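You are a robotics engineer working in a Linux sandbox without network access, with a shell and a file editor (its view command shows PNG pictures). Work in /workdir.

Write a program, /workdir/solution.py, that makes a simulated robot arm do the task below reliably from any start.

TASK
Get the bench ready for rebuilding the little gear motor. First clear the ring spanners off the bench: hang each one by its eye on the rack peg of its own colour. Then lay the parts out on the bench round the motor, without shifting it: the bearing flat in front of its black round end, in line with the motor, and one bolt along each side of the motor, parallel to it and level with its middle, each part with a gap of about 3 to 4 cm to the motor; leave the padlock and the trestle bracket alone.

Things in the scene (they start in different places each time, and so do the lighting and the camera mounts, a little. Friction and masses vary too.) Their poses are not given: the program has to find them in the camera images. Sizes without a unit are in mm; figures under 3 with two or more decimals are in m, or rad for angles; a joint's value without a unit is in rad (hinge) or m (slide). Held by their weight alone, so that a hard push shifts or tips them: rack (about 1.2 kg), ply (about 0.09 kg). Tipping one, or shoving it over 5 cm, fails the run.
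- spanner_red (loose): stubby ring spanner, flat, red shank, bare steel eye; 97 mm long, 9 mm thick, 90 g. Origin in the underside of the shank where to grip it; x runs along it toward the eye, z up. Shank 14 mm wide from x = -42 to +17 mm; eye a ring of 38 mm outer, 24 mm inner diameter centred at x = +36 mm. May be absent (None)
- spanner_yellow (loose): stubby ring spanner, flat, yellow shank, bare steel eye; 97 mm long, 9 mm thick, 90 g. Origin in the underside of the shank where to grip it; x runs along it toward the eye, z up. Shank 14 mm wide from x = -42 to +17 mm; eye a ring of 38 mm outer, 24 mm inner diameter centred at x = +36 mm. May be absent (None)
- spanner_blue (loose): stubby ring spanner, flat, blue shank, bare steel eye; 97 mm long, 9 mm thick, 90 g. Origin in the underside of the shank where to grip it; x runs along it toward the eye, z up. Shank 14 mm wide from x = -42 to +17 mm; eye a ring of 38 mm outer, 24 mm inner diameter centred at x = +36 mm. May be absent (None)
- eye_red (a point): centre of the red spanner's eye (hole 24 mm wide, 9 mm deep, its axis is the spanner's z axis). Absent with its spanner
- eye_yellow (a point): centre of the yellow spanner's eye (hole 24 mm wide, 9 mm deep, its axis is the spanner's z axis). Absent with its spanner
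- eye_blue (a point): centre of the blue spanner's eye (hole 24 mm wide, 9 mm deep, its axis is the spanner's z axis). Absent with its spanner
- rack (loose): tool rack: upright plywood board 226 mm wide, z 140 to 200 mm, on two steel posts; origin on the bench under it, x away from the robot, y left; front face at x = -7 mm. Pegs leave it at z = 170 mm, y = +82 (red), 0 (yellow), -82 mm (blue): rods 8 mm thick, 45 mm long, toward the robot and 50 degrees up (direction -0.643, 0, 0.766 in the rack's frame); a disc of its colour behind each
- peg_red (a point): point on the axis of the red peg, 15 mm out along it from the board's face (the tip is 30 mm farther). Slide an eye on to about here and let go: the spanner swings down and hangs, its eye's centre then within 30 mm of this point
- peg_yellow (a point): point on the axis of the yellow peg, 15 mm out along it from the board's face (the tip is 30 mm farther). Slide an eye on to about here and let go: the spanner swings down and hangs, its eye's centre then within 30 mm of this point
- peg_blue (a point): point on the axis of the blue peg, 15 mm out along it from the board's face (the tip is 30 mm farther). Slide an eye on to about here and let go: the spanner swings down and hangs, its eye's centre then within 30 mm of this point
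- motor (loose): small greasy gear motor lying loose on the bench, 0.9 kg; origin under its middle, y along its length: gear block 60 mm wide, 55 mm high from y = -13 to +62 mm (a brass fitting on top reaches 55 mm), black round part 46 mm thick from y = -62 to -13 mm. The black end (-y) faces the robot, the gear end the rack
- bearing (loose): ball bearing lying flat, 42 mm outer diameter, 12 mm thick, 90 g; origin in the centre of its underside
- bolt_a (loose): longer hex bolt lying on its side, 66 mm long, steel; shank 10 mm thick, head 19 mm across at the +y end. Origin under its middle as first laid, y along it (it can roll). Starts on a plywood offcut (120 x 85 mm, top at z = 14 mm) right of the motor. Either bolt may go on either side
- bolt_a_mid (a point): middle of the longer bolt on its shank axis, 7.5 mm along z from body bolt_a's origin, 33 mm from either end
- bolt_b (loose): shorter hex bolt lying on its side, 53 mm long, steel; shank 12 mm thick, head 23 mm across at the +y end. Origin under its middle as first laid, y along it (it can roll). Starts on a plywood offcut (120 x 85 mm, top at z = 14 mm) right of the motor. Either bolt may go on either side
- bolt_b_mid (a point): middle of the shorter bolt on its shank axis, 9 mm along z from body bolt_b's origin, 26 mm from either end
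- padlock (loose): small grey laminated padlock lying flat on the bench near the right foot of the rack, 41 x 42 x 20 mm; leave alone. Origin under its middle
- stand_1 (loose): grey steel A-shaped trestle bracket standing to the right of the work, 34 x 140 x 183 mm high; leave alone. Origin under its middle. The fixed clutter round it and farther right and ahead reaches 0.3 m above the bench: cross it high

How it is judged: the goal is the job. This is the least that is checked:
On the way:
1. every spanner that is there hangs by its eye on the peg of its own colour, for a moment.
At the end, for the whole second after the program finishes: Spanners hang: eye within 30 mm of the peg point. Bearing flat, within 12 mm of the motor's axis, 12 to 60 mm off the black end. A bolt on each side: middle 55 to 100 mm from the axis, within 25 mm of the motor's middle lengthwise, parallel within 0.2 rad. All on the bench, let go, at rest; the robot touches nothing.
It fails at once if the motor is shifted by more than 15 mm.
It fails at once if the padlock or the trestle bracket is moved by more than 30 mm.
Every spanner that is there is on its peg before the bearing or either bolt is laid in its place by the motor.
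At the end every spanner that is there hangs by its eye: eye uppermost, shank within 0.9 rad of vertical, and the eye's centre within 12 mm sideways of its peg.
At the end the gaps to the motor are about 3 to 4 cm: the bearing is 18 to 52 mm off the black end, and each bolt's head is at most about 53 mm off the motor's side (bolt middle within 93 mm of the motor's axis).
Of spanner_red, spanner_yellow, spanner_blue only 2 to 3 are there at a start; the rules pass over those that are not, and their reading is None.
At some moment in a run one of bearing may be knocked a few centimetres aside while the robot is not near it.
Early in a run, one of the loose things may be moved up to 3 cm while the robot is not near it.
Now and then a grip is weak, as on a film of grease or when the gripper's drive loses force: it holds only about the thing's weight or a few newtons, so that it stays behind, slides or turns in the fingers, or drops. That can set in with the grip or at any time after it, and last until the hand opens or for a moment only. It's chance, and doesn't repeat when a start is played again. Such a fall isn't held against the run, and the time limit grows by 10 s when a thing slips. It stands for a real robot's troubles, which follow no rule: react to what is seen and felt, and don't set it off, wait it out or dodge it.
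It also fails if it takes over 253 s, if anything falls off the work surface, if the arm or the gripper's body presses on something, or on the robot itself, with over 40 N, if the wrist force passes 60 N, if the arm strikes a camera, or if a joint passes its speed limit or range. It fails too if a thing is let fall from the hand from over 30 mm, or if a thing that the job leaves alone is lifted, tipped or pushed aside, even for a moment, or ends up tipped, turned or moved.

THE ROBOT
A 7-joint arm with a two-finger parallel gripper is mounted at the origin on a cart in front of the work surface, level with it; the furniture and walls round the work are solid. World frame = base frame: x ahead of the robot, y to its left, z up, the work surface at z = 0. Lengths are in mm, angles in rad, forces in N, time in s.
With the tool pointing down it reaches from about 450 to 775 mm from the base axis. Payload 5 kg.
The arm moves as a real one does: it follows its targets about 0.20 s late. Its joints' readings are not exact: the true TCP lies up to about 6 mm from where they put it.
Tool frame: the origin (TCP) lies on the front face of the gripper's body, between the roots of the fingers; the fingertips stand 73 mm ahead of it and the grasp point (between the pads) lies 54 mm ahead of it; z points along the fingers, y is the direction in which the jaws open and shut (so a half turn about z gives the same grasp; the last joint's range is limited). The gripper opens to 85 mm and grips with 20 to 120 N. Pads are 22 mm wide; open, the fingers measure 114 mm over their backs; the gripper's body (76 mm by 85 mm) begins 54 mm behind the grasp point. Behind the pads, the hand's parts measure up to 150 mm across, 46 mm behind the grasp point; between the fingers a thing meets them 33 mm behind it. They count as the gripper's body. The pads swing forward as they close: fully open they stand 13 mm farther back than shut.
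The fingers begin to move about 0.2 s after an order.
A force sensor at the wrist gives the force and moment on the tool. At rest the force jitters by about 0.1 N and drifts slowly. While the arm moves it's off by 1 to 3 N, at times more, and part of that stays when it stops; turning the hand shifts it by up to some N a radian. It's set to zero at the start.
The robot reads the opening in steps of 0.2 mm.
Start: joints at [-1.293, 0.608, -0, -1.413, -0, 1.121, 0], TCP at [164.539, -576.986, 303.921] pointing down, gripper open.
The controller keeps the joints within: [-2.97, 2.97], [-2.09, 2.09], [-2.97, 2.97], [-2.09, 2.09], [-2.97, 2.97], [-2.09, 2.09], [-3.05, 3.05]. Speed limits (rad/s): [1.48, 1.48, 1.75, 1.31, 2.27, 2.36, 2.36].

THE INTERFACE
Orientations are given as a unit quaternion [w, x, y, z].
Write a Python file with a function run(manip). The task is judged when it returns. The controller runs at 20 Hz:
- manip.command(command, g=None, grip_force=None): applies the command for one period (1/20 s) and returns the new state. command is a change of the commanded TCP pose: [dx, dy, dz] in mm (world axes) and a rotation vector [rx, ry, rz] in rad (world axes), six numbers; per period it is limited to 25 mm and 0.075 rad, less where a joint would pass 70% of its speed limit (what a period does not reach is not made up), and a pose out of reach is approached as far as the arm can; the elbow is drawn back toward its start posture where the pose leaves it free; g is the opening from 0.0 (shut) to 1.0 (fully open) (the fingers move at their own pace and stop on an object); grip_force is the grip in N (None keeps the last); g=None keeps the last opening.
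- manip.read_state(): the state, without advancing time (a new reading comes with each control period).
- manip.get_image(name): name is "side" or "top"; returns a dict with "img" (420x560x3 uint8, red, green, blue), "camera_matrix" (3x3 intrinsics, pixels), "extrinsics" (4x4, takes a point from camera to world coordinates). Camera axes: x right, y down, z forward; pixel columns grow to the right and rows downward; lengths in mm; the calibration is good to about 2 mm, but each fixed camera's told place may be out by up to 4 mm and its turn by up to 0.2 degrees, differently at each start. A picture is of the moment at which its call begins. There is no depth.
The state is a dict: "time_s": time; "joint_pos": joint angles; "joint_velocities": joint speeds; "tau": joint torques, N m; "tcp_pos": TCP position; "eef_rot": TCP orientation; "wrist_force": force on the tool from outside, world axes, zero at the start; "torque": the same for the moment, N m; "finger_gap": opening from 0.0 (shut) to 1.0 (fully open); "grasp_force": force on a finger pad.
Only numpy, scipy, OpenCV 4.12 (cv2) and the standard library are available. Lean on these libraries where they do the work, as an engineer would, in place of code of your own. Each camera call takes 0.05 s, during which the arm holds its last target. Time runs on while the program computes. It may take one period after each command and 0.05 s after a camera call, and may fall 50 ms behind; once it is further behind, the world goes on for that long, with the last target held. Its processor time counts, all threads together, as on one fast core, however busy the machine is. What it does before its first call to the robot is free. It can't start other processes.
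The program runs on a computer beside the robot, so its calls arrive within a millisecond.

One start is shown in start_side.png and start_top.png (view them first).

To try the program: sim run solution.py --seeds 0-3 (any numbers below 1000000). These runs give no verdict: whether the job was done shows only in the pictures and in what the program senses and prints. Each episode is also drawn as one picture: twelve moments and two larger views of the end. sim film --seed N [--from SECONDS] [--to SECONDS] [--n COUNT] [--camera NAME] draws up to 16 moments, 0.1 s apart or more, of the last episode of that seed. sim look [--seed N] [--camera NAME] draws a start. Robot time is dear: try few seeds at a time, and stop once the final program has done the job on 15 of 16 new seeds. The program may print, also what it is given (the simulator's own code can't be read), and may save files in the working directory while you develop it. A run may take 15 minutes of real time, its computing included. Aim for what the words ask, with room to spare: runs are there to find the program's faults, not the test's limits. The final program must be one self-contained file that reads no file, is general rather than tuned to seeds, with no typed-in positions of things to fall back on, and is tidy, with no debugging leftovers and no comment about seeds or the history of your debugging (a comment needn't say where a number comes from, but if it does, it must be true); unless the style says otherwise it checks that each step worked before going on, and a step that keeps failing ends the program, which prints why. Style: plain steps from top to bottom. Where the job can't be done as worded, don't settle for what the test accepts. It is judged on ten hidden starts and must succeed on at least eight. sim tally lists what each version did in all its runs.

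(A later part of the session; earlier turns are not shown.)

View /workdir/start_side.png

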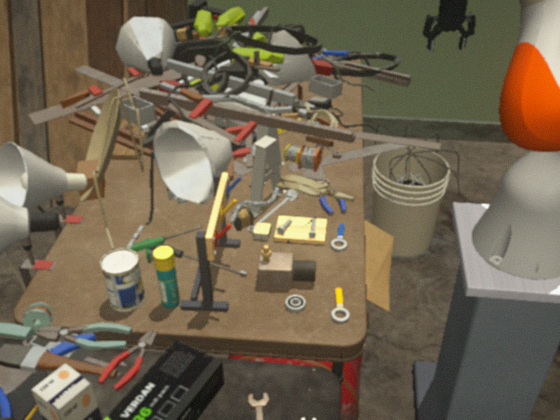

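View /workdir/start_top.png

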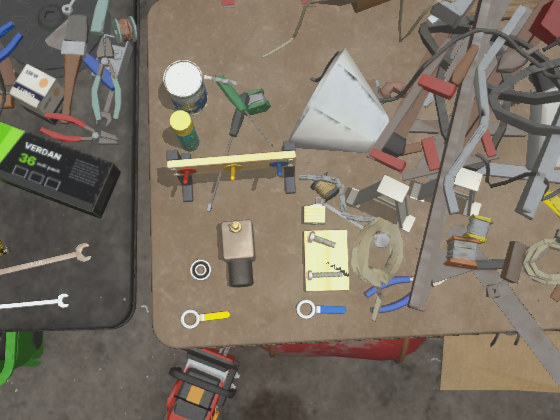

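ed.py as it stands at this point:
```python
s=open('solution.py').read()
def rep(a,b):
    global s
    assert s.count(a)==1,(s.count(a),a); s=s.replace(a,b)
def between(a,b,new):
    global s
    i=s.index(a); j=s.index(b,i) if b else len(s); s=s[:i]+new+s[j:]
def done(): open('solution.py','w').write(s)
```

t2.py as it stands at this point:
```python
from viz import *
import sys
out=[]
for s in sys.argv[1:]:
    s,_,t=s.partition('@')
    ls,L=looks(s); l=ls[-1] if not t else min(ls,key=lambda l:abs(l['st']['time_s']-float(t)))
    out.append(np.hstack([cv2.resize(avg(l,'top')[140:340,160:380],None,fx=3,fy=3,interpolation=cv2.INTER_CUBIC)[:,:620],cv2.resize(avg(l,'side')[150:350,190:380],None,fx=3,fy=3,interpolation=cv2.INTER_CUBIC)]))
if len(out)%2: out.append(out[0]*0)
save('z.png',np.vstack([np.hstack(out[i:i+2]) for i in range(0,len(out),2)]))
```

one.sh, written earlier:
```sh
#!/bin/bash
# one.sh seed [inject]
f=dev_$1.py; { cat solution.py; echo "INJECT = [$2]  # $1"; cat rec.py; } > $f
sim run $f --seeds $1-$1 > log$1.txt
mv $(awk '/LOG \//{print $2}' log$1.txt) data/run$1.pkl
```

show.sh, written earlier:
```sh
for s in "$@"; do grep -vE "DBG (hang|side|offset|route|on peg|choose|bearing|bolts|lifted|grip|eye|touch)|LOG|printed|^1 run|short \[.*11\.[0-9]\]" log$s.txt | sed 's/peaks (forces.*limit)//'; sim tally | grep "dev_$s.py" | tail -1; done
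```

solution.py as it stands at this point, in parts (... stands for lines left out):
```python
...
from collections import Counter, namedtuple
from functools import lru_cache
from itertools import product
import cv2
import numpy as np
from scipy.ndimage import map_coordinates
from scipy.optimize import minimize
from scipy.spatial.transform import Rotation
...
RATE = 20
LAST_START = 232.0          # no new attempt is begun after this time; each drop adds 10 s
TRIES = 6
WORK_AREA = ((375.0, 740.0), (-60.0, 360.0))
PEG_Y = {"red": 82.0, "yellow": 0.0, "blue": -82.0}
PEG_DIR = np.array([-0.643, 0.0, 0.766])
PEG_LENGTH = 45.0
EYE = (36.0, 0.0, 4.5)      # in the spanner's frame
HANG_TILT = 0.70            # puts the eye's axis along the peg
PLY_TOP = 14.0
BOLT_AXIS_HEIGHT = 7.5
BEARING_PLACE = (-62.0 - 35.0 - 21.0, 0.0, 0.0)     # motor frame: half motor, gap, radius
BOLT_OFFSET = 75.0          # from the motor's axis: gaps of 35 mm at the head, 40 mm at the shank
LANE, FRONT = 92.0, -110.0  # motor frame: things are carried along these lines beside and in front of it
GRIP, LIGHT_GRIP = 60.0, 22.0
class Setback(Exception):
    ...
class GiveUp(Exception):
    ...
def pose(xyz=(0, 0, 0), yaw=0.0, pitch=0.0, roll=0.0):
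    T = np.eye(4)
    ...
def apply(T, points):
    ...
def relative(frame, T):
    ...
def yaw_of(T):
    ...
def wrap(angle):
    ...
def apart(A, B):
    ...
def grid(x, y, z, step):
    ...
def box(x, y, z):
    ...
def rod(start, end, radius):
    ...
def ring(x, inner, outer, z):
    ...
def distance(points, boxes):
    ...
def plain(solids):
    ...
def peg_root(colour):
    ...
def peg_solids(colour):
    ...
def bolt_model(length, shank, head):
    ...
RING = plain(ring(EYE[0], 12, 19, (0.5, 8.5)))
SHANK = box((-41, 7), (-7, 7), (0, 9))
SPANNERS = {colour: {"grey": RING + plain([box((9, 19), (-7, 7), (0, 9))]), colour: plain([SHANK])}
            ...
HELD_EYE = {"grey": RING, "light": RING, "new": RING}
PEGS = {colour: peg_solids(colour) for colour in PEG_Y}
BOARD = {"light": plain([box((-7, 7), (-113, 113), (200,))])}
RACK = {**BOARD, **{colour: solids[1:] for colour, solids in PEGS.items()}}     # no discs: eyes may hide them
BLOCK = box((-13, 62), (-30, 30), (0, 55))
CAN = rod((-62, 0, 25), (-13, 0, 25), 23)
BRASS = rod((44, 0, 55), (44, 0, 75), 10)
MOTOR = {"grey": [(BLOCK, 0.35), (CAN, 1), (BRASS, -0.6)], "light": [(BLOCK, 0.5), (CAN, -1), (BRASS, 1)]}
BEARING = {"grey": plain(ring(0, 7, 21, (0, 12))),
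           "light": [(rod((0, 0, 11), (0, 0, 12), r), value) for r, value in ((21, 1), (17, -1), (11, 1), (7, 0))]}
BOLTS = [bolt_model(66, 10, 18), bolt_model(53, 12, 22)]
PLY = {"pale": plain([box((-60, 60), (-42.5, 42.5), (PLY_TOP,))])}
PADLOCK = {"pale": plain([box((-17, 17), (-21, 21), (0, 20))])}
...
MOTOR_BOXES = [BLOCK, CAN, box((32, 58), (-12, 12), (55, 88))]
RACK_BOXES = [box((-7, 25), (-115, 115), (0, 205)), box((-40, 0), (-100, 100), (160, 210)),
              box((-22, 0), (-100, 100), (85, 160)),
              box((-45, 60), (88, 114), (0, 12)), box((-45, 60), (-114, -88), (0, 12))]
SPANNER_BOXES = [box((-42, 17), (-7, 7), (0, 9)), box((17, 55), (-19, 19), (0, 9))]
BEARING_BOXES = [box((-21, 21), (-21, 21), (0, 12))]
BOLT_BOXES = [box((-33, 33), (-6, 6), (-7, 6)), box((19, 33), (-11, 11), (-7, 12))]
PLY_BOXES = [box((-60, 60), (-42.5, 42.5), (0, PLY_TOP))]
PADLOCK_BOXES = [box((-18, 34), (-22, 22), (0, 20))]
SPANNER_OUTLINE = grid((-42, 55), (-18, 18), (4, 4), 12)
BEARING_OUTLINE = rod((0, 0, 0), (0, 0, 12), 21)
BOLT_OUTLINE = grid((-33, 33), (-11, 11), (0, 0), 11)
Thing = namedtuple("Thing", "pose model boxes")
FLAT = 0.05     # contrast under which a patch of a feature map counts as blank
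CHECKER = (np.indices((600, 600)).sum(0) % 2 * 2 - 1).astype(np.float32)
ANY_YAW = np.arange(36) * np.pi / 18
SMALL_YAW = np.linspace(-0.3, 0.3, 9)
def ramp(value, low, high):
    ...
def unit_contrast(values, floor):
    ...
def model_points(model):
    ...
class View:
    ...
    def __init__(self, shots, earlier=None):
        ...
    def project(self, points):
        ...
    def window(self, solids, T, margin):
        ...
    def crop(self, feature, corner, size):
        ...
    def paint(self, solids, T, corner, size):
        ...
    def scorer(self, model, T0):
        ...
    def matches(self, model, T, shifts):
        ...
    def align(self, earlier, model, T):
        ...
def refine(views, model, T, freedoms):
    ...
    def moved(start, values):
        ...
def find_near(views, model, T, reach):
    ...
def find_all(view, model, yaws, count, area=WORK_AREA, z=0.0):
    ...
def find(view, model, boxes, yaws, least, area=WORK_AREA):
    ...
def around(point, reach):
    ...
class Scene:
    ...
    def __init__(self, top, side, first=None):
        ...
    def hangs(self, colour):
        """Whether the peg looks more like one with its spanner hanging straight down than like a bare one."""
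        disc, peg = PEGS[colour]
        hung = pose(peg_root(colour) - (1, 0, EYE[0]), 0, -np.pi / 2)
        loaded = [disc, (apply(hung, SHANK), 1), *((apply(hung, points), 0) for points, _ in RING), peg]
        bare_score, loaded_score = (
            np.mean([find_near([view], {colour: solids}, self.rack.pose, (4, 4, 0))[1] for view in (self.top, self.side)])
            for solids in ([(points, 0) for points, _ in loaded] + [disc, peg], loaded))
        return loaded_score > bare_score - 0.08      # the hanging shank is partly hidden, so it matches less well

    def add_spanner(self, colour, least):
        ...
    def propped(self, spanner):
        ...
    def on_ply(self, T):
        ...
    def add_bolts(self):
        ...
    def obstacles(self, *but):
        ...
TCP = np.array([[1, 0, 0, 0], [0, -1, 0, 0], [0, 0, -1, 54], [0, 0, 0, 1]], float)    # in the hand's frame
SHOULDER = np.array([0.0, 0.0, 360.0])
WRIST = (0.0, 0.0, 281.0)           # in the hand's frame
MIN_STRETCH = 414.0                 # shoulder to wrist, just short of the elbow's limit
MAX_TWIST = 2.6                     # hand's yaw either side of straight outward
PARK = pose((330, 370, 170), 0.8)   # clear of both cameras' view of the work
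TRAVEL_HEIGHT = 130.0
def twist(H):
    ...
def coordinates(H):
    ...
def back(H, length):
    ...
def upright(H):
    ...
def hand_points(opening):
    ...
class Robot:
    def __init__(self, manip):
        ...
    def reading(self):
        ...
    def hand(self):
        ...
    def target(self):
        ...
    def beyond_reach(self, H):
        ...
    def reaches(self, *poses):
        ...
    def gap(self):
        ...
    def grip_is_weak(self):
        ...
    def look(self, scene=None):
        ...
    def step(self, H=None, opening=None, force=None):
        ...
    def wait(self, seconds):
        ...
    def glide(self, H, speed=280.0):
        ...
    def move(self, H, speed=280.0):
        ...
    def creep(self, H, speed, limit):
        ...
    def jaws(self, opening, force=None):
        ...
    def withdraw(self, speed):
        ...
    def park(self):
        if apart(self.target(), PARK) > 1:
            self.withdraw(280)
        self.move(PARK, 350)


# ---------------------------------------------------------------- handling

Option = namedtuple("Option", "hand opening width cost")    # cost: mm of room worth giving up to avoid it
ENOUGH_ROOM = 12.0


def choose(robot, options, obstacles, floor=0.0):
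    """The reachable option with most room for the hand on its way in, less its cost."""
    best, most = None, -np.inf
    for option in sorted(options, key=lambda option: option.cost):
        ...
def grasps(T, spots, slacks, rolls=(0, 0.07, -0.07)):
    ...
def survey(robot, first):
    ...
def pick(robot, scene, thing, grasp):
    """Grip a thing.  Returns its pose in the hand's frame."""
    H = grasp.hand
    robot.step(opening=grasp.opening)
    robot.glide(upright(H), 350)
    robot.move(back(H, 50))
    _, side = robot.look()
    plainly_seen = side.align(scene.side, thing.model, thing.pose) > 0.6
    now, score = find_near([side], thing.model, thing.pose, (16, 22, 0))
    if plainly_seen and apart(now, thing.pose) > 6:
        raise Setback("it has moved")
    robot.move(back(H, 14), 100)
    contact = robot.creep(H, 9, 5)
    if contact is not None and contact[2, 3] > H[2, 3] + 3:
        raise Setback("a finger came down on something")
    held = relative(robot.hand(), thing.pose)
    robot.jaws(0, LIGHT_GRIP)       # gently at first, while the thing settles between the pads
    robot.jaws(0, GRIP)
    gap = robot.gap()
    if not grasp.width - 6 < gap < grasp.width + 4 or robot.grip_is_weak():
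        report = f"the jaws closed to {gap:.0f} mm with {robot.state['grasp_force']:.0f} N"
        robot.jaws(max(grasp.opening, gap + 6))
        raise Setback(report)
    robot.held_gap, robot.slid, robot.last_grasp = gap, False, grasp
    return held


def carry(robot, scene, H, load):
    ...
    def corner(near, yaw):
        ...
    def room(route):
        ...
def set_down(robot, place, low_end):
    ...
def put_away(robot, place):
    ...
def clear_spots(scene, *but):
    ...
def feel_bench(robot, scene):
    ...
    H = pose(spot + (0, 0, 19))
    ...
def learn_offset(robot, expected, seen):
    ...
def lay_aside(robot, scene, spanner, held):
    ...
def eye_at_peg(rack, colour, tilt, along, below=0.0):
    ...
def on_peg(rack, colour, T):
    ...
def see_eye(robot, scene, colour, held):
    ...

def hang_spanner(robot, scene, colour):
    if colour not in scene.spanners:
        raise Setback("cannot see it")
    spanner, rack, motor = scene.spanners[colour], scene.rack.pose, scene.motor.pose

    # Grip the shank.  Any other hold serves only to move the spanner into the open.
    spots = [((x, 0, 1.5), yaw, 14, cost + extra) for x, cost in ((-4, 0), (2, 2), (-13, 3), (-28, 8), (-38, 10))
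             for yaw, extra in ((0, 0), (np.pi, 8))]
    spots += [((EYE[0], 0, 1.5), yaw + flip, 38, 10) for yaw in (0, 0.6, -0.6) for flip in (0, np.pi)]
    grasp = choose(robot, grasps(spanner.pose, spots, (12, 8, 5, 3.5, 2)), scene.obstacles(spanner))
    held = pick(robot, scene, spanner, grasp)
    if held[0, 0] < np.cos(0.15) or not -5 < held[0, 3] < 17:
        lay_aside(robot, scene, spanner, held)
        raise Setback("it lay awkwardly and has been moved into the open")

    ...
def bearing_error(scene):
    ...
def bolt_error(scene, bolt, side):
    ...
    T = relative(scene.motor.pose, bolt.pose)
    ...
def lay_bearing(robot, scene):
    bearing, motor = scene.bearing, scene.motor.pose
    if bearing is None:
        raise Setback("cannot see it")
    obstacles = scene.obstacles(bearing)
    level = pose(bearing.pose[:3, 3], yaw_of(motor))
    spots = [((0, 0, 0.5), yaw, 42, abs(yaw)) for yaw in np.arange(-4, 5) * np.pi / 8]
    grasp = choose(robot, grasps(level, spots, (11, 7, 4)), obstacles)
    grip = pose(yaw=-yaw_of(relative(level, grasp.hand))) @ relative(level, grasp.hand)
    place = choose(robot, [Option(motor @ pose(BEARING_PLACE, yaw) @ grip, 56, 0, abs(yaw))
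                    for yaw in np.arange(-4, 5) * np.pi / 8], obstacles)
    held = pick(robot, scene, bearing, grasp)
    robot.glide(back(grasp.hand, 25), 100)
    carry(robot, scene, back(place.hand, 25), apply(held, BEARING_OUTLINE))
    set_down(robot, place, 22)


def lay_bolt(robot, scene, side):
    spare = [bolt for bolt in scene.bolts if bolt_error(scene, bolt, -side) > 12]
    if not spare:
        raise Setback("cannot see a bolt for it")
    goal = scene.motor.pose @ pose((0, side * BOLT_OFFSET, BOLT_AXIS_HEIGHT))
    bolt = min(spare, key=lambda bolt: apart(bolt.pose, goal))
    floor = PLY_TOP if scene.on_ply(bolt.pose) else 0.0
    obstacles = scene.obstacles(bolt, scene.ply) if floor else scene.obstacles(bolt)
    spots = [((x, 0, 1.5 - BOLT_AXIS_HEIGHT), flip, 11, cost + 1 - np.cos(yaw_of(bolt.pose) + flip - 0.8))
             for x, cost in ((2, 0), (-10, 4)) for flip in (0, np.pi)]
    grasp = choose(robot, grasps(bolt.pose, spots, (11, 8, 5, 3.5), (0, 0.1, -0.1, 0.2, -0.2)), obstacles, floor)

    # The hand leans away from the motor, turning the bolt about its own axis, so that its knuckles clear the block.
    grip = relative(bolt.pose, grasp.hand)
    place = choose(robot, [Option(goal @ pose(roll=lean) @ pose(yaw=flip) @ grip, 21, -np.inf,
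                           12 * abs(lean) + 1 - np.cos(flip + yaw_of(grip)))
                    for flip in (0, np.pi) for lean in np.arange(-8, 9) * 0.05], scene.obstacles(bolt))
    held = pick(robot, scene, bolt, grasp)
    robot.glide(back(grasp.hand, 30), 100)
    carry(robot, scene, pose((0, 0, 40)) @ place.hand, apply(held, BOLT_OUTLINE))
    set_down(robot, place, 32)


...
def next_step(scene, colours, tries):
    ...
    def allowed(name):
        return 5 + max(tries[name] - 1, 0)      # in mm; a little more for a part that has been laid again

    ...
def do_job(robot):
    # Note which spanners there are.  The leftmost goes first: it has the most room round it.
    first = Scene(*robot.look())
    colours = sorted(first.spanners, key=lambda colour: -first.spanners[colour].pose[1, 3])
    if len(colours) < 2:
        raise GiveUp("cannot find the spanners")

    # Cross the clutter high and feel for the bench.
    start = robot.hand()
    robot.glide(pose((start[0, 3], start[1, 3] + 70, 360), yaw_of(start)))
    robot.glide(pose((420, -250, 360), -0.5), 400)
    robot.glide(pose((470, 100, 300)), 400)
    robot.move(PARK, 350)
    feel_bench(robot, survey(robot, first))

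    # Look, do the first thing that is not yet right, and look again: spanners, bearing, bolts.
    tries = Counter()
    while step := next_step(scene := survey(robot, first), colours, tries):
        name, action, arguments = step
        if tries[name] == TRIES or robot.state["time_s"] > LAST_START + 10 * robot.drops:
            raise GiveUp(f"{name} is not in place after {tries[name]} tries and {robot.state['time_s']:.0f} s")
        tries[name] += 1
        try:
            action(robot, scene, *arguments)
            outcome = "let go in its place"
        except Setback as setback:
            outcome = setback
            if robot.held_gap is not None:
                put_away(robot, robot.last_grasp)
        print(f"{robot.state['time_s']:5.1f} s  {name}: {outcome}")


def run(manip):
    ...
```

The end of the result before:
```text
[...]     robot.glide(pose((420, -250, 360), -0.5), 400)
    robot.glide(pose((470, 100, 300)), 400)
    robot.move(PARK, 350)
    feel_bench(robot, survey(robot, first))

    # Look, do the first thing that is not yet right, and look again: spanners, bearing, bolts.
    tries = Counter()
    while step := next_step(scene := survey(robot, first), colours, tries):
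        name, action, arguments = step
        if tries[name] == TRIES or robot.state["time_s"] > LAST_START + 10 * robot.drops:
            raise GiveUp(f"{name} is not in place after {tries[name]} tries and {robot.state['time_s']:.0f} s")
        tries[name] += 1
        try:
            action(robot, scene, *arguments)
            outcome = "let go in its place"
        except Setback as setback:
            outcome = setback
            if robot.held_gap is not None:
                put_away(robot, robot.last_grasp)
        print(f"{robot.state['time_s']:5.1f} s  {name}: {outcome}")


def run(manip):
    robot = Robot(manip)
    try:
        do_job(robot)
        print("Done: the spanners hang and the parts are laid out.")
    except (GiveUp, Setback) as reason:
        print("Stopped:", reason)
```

```bash
cd /workdir; python3 - <<'E'
from ed import *
rep('now, score = find_near([side], thing','now, _ = find_near([side], thing')
rep('5 + max(tries[name] - 1, 0)      #','5 + np.clip(tries[name] - 1, 0, 2)       #')
rep('''    spots = [((x, 0, 1.5), yaw, 14, cost + extra) for x, cost in ((-4, 0), (2, 2), (-13, 3), (-28, 8), (-38, 10))
             for yaw, extra in ((0, 0), (np.pi, 8))]
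''','''    shank = ((-4, 1.5, 0), (2, 1.5, 2), (-13, 1.5, 3), (-28, 1.5, 8), (-38, 1.5, 10), (-4, 4, 6), (-28, 4, 11))
    spots = [((x, 0, z), yaw, 14, cost + extra) for x, z, cost in shank for yaw, extra in ((0, 0), (np.pi, 8))]
''')
rep('''    place = choose(robot, [Option(motor @ pose(BEARING_PLACE, yaw) @ grip, 56, 0, abs(yaw))
                    for yaw in np.arange(-4, 5) * np.pi / 8], obstacles)
''','''    places = [Option(motor @ pose(BEARING_PLACE, yaw) @ grip, 56, 0, abs(yaw)) for yaw in yaws]
    place = choose(robot, places, obstacles)
''')
rep('''    spots = [((0, 0, 0.5), yaw, 42, abs(yaw)) for yaw in np.arange(-4, 5) * np.pi / 8]
''','''    yaws = np.arange(-4, 5) * np.pi / 8
    spots = [((0, 0, 0.5), yaw, 42, abs(yaw)) for yaw in yaws]
''')
between('    place = choose(robot, [Option(goal','    held = pick(robot, scene, bolt','''    places = [Option(goal @ pose(roll=lean) @ pose(yaw=flip) @ grip, 21, -np.inf,
                     12 * abs(lean) + 1 - np.cos(flip + yaw_of(grip)))      # best with the head toward the gear end
              for flip in (0, np.pi) for lean in np.arange(-8, 9) * 0.05]
    place = choose(robot, places, scene.obstacles(bolt))
''')
rep('''Option = namedtuple("Option", "hand opening width cost")    # cost: mm of room worth giving up to avoid it
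''','''# A way to grip or let go: the hand's pose, the opening, the width that the open jaws must pass over
# and the cost, which is how many mm of room it is worth giving up to avoid this way.
Option = namedtuple("Option", "hand opening width cost")
''')
rep('''        bare_score, loaded_score = (
            np.mean([find_near([view], {colour: solids}, self.rack.pose, (4, 4, 0))[1] for view in (self.top, self.side)])
            for solids in ([(points, 0) for points, _ in loaded] + [disc, peg], loaded))
        return loaded_score > bare_score - 0.08      # the hanging shank is partly hidden, so it matches less well
''','''        bare = [(points, 0) for points, _ in loaded] + [disc, peg]

        def score(solids):
            return np.mean([find_near([view], {colour: solids}, self.rack.pose, (4, 4, 0))[1]
                            for view in (self.top, self.side)])

        return score(loaded) > score(bare) - 0.08       # a hanging shank is partly hidden, so it matches less well
''')
done()
E
cp solution.py keep.py
sed -i 's/^        print(f"{robot.state\[.time_s.\]:5.1f} s  {name}: {outcome}")/&\n        if outcome == "let go in its place": return/; s/key=lambda colour: -first.spanners\[colour\].pose\[1, 3\])/key=lambda colour: colour != "yellow")/' solution.py
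./one.sh 5 "('z>225 and x>530 and 150<y<215 and gap<20',4)" &
./one.sh 6 "('z>238 and x>530 and 150<y<215 and gap<20',4)" &
./one.sh 14 "('z>218 and x>525 and 130<y<215 and gap<20',4)" &
./one.sh 15 "('z>235 and x>555 and 130<y<215 and gap<20',4)" &
sleep 3; cp keep.py solution.py; wait; bash show.sh 5 6 14 15; python3 t2.py 5@34 6@35 14@34 15@37
```

View /workdir/pics/z.png

```text
seed 5: ran (47.66 s, 12.76 s of it while the program computed)
  : {'wrist_N': 13.85, 'joint_speed': 0.57}
    INJECT 30.8 [553. 152. 247.] ('z>225 and x>530 and 150<y<215 and gap<20', 4)
     31.6 s  yellow spanner: it slipped out of the fingers
     35.2 s  yellow spanner: cannot see it
     37.1 s  yellow spanner: cannot see it
     39.0 s  yellow spanner: cannot see it
     40.9 s  yellow spanner: cannot see it
     42.8 s  yellow spanner: cannot see it
    Stopped: yellow spanner is not in place after 6 tries and 45 s
seed 5 drawn, picture: /workdir/pics/film_48_5.png
version 14, dev_5.py: 1 runs, on seeds 5; peak wrist force 14 N, highest fall 65 mm, largest shift of a thing to be left alone 0 mm
seed 6: ran (83.58 s, 8.38 s of it while the program computed)
  : {'wrist_N': 14.54, 'joint_speed': 0.69}
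    INJECT 30.9 [549. 157. 241.] ('z>238 and x>530 and 150<y<215 and gap<20', 4)
     31.4 s  yellow spanner: it slipped out of the fingers
     52.9 s  yellow spanner: it lay awkwardly and has been moved into the open
     82.3 s  yellow spanner: let go in its place
    Done: the spanners hang and the parts are laid out.
seed 6 drawn, picture: /workdir/pics/film_49_6.png
version 17, dev_6.py: 1 runs, on seeds 6; peak wrist force 14 N, highest fall 54 mm, largest shift of a thing to be left alone 0 mm
seed 14: ran (55.83 s, 22.13 s of it while the program computed)
  : {'wrist_N': 14.22, 'joint_speed': 0.64}
    INJECT 30.7 [543. 137. 221.] ('z>218 and x>525 and 130<y<215 and gap<20', 4)
     31.2 s  yellow spanner: it slipped out of the fingers
     34.7 s  yellow spanner: there is no room for the hand
     38.3 s  yellow spanner: there is no room for the hand
     41.9 s  yellow spanner: there is no room for the hand
     45.5 s  yellow spanner: there is no room for the hand
     49.0 s  yellow spanner: there is no room for the hand
    Stopped: yellow spanner is not in place after 6 tries and 53 s
seed 14 drawn, picture: /workdir/pics/film_46_14.png
version 15, dev_14.py: 1 runs, on seeds 14; peak wrist force 14 N, highest fall 64 mm, largest shift of a thing to be left alone 0 mm
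seed 15: ran (49.9 s, 12.55 s of it while the program computed)
  : {'wrist_N': 12.14, 'joint_speed': 0.51}
    INJECT 33.5 [556. 186. 251.] ('z>235 and x>555 and 130<y<215 and gap<20', 4)
     34.0 s  yellow spanner: it slipped out of the fingers
     37.6 s  yellow spanner: cannot see it
     39.5 s  yellow spanner: cannot see it
     41.3 s  yellow spanner: cannot see it
     43.2 s  yellow spanner: cannot see it
     45.1 s  yellow spanner: cannot see it
    Stopped: yellow spanner is not in place after 6 tries and 47 s
seed 15 drawn, picture: /workdir/pics/film_47_15.png
version 16, dev_15.py: 1 runs, on seeds 15; peak wrist force 12 N, highest fall 93 mm, largest shift of a thing to be left alone 0 mm
```

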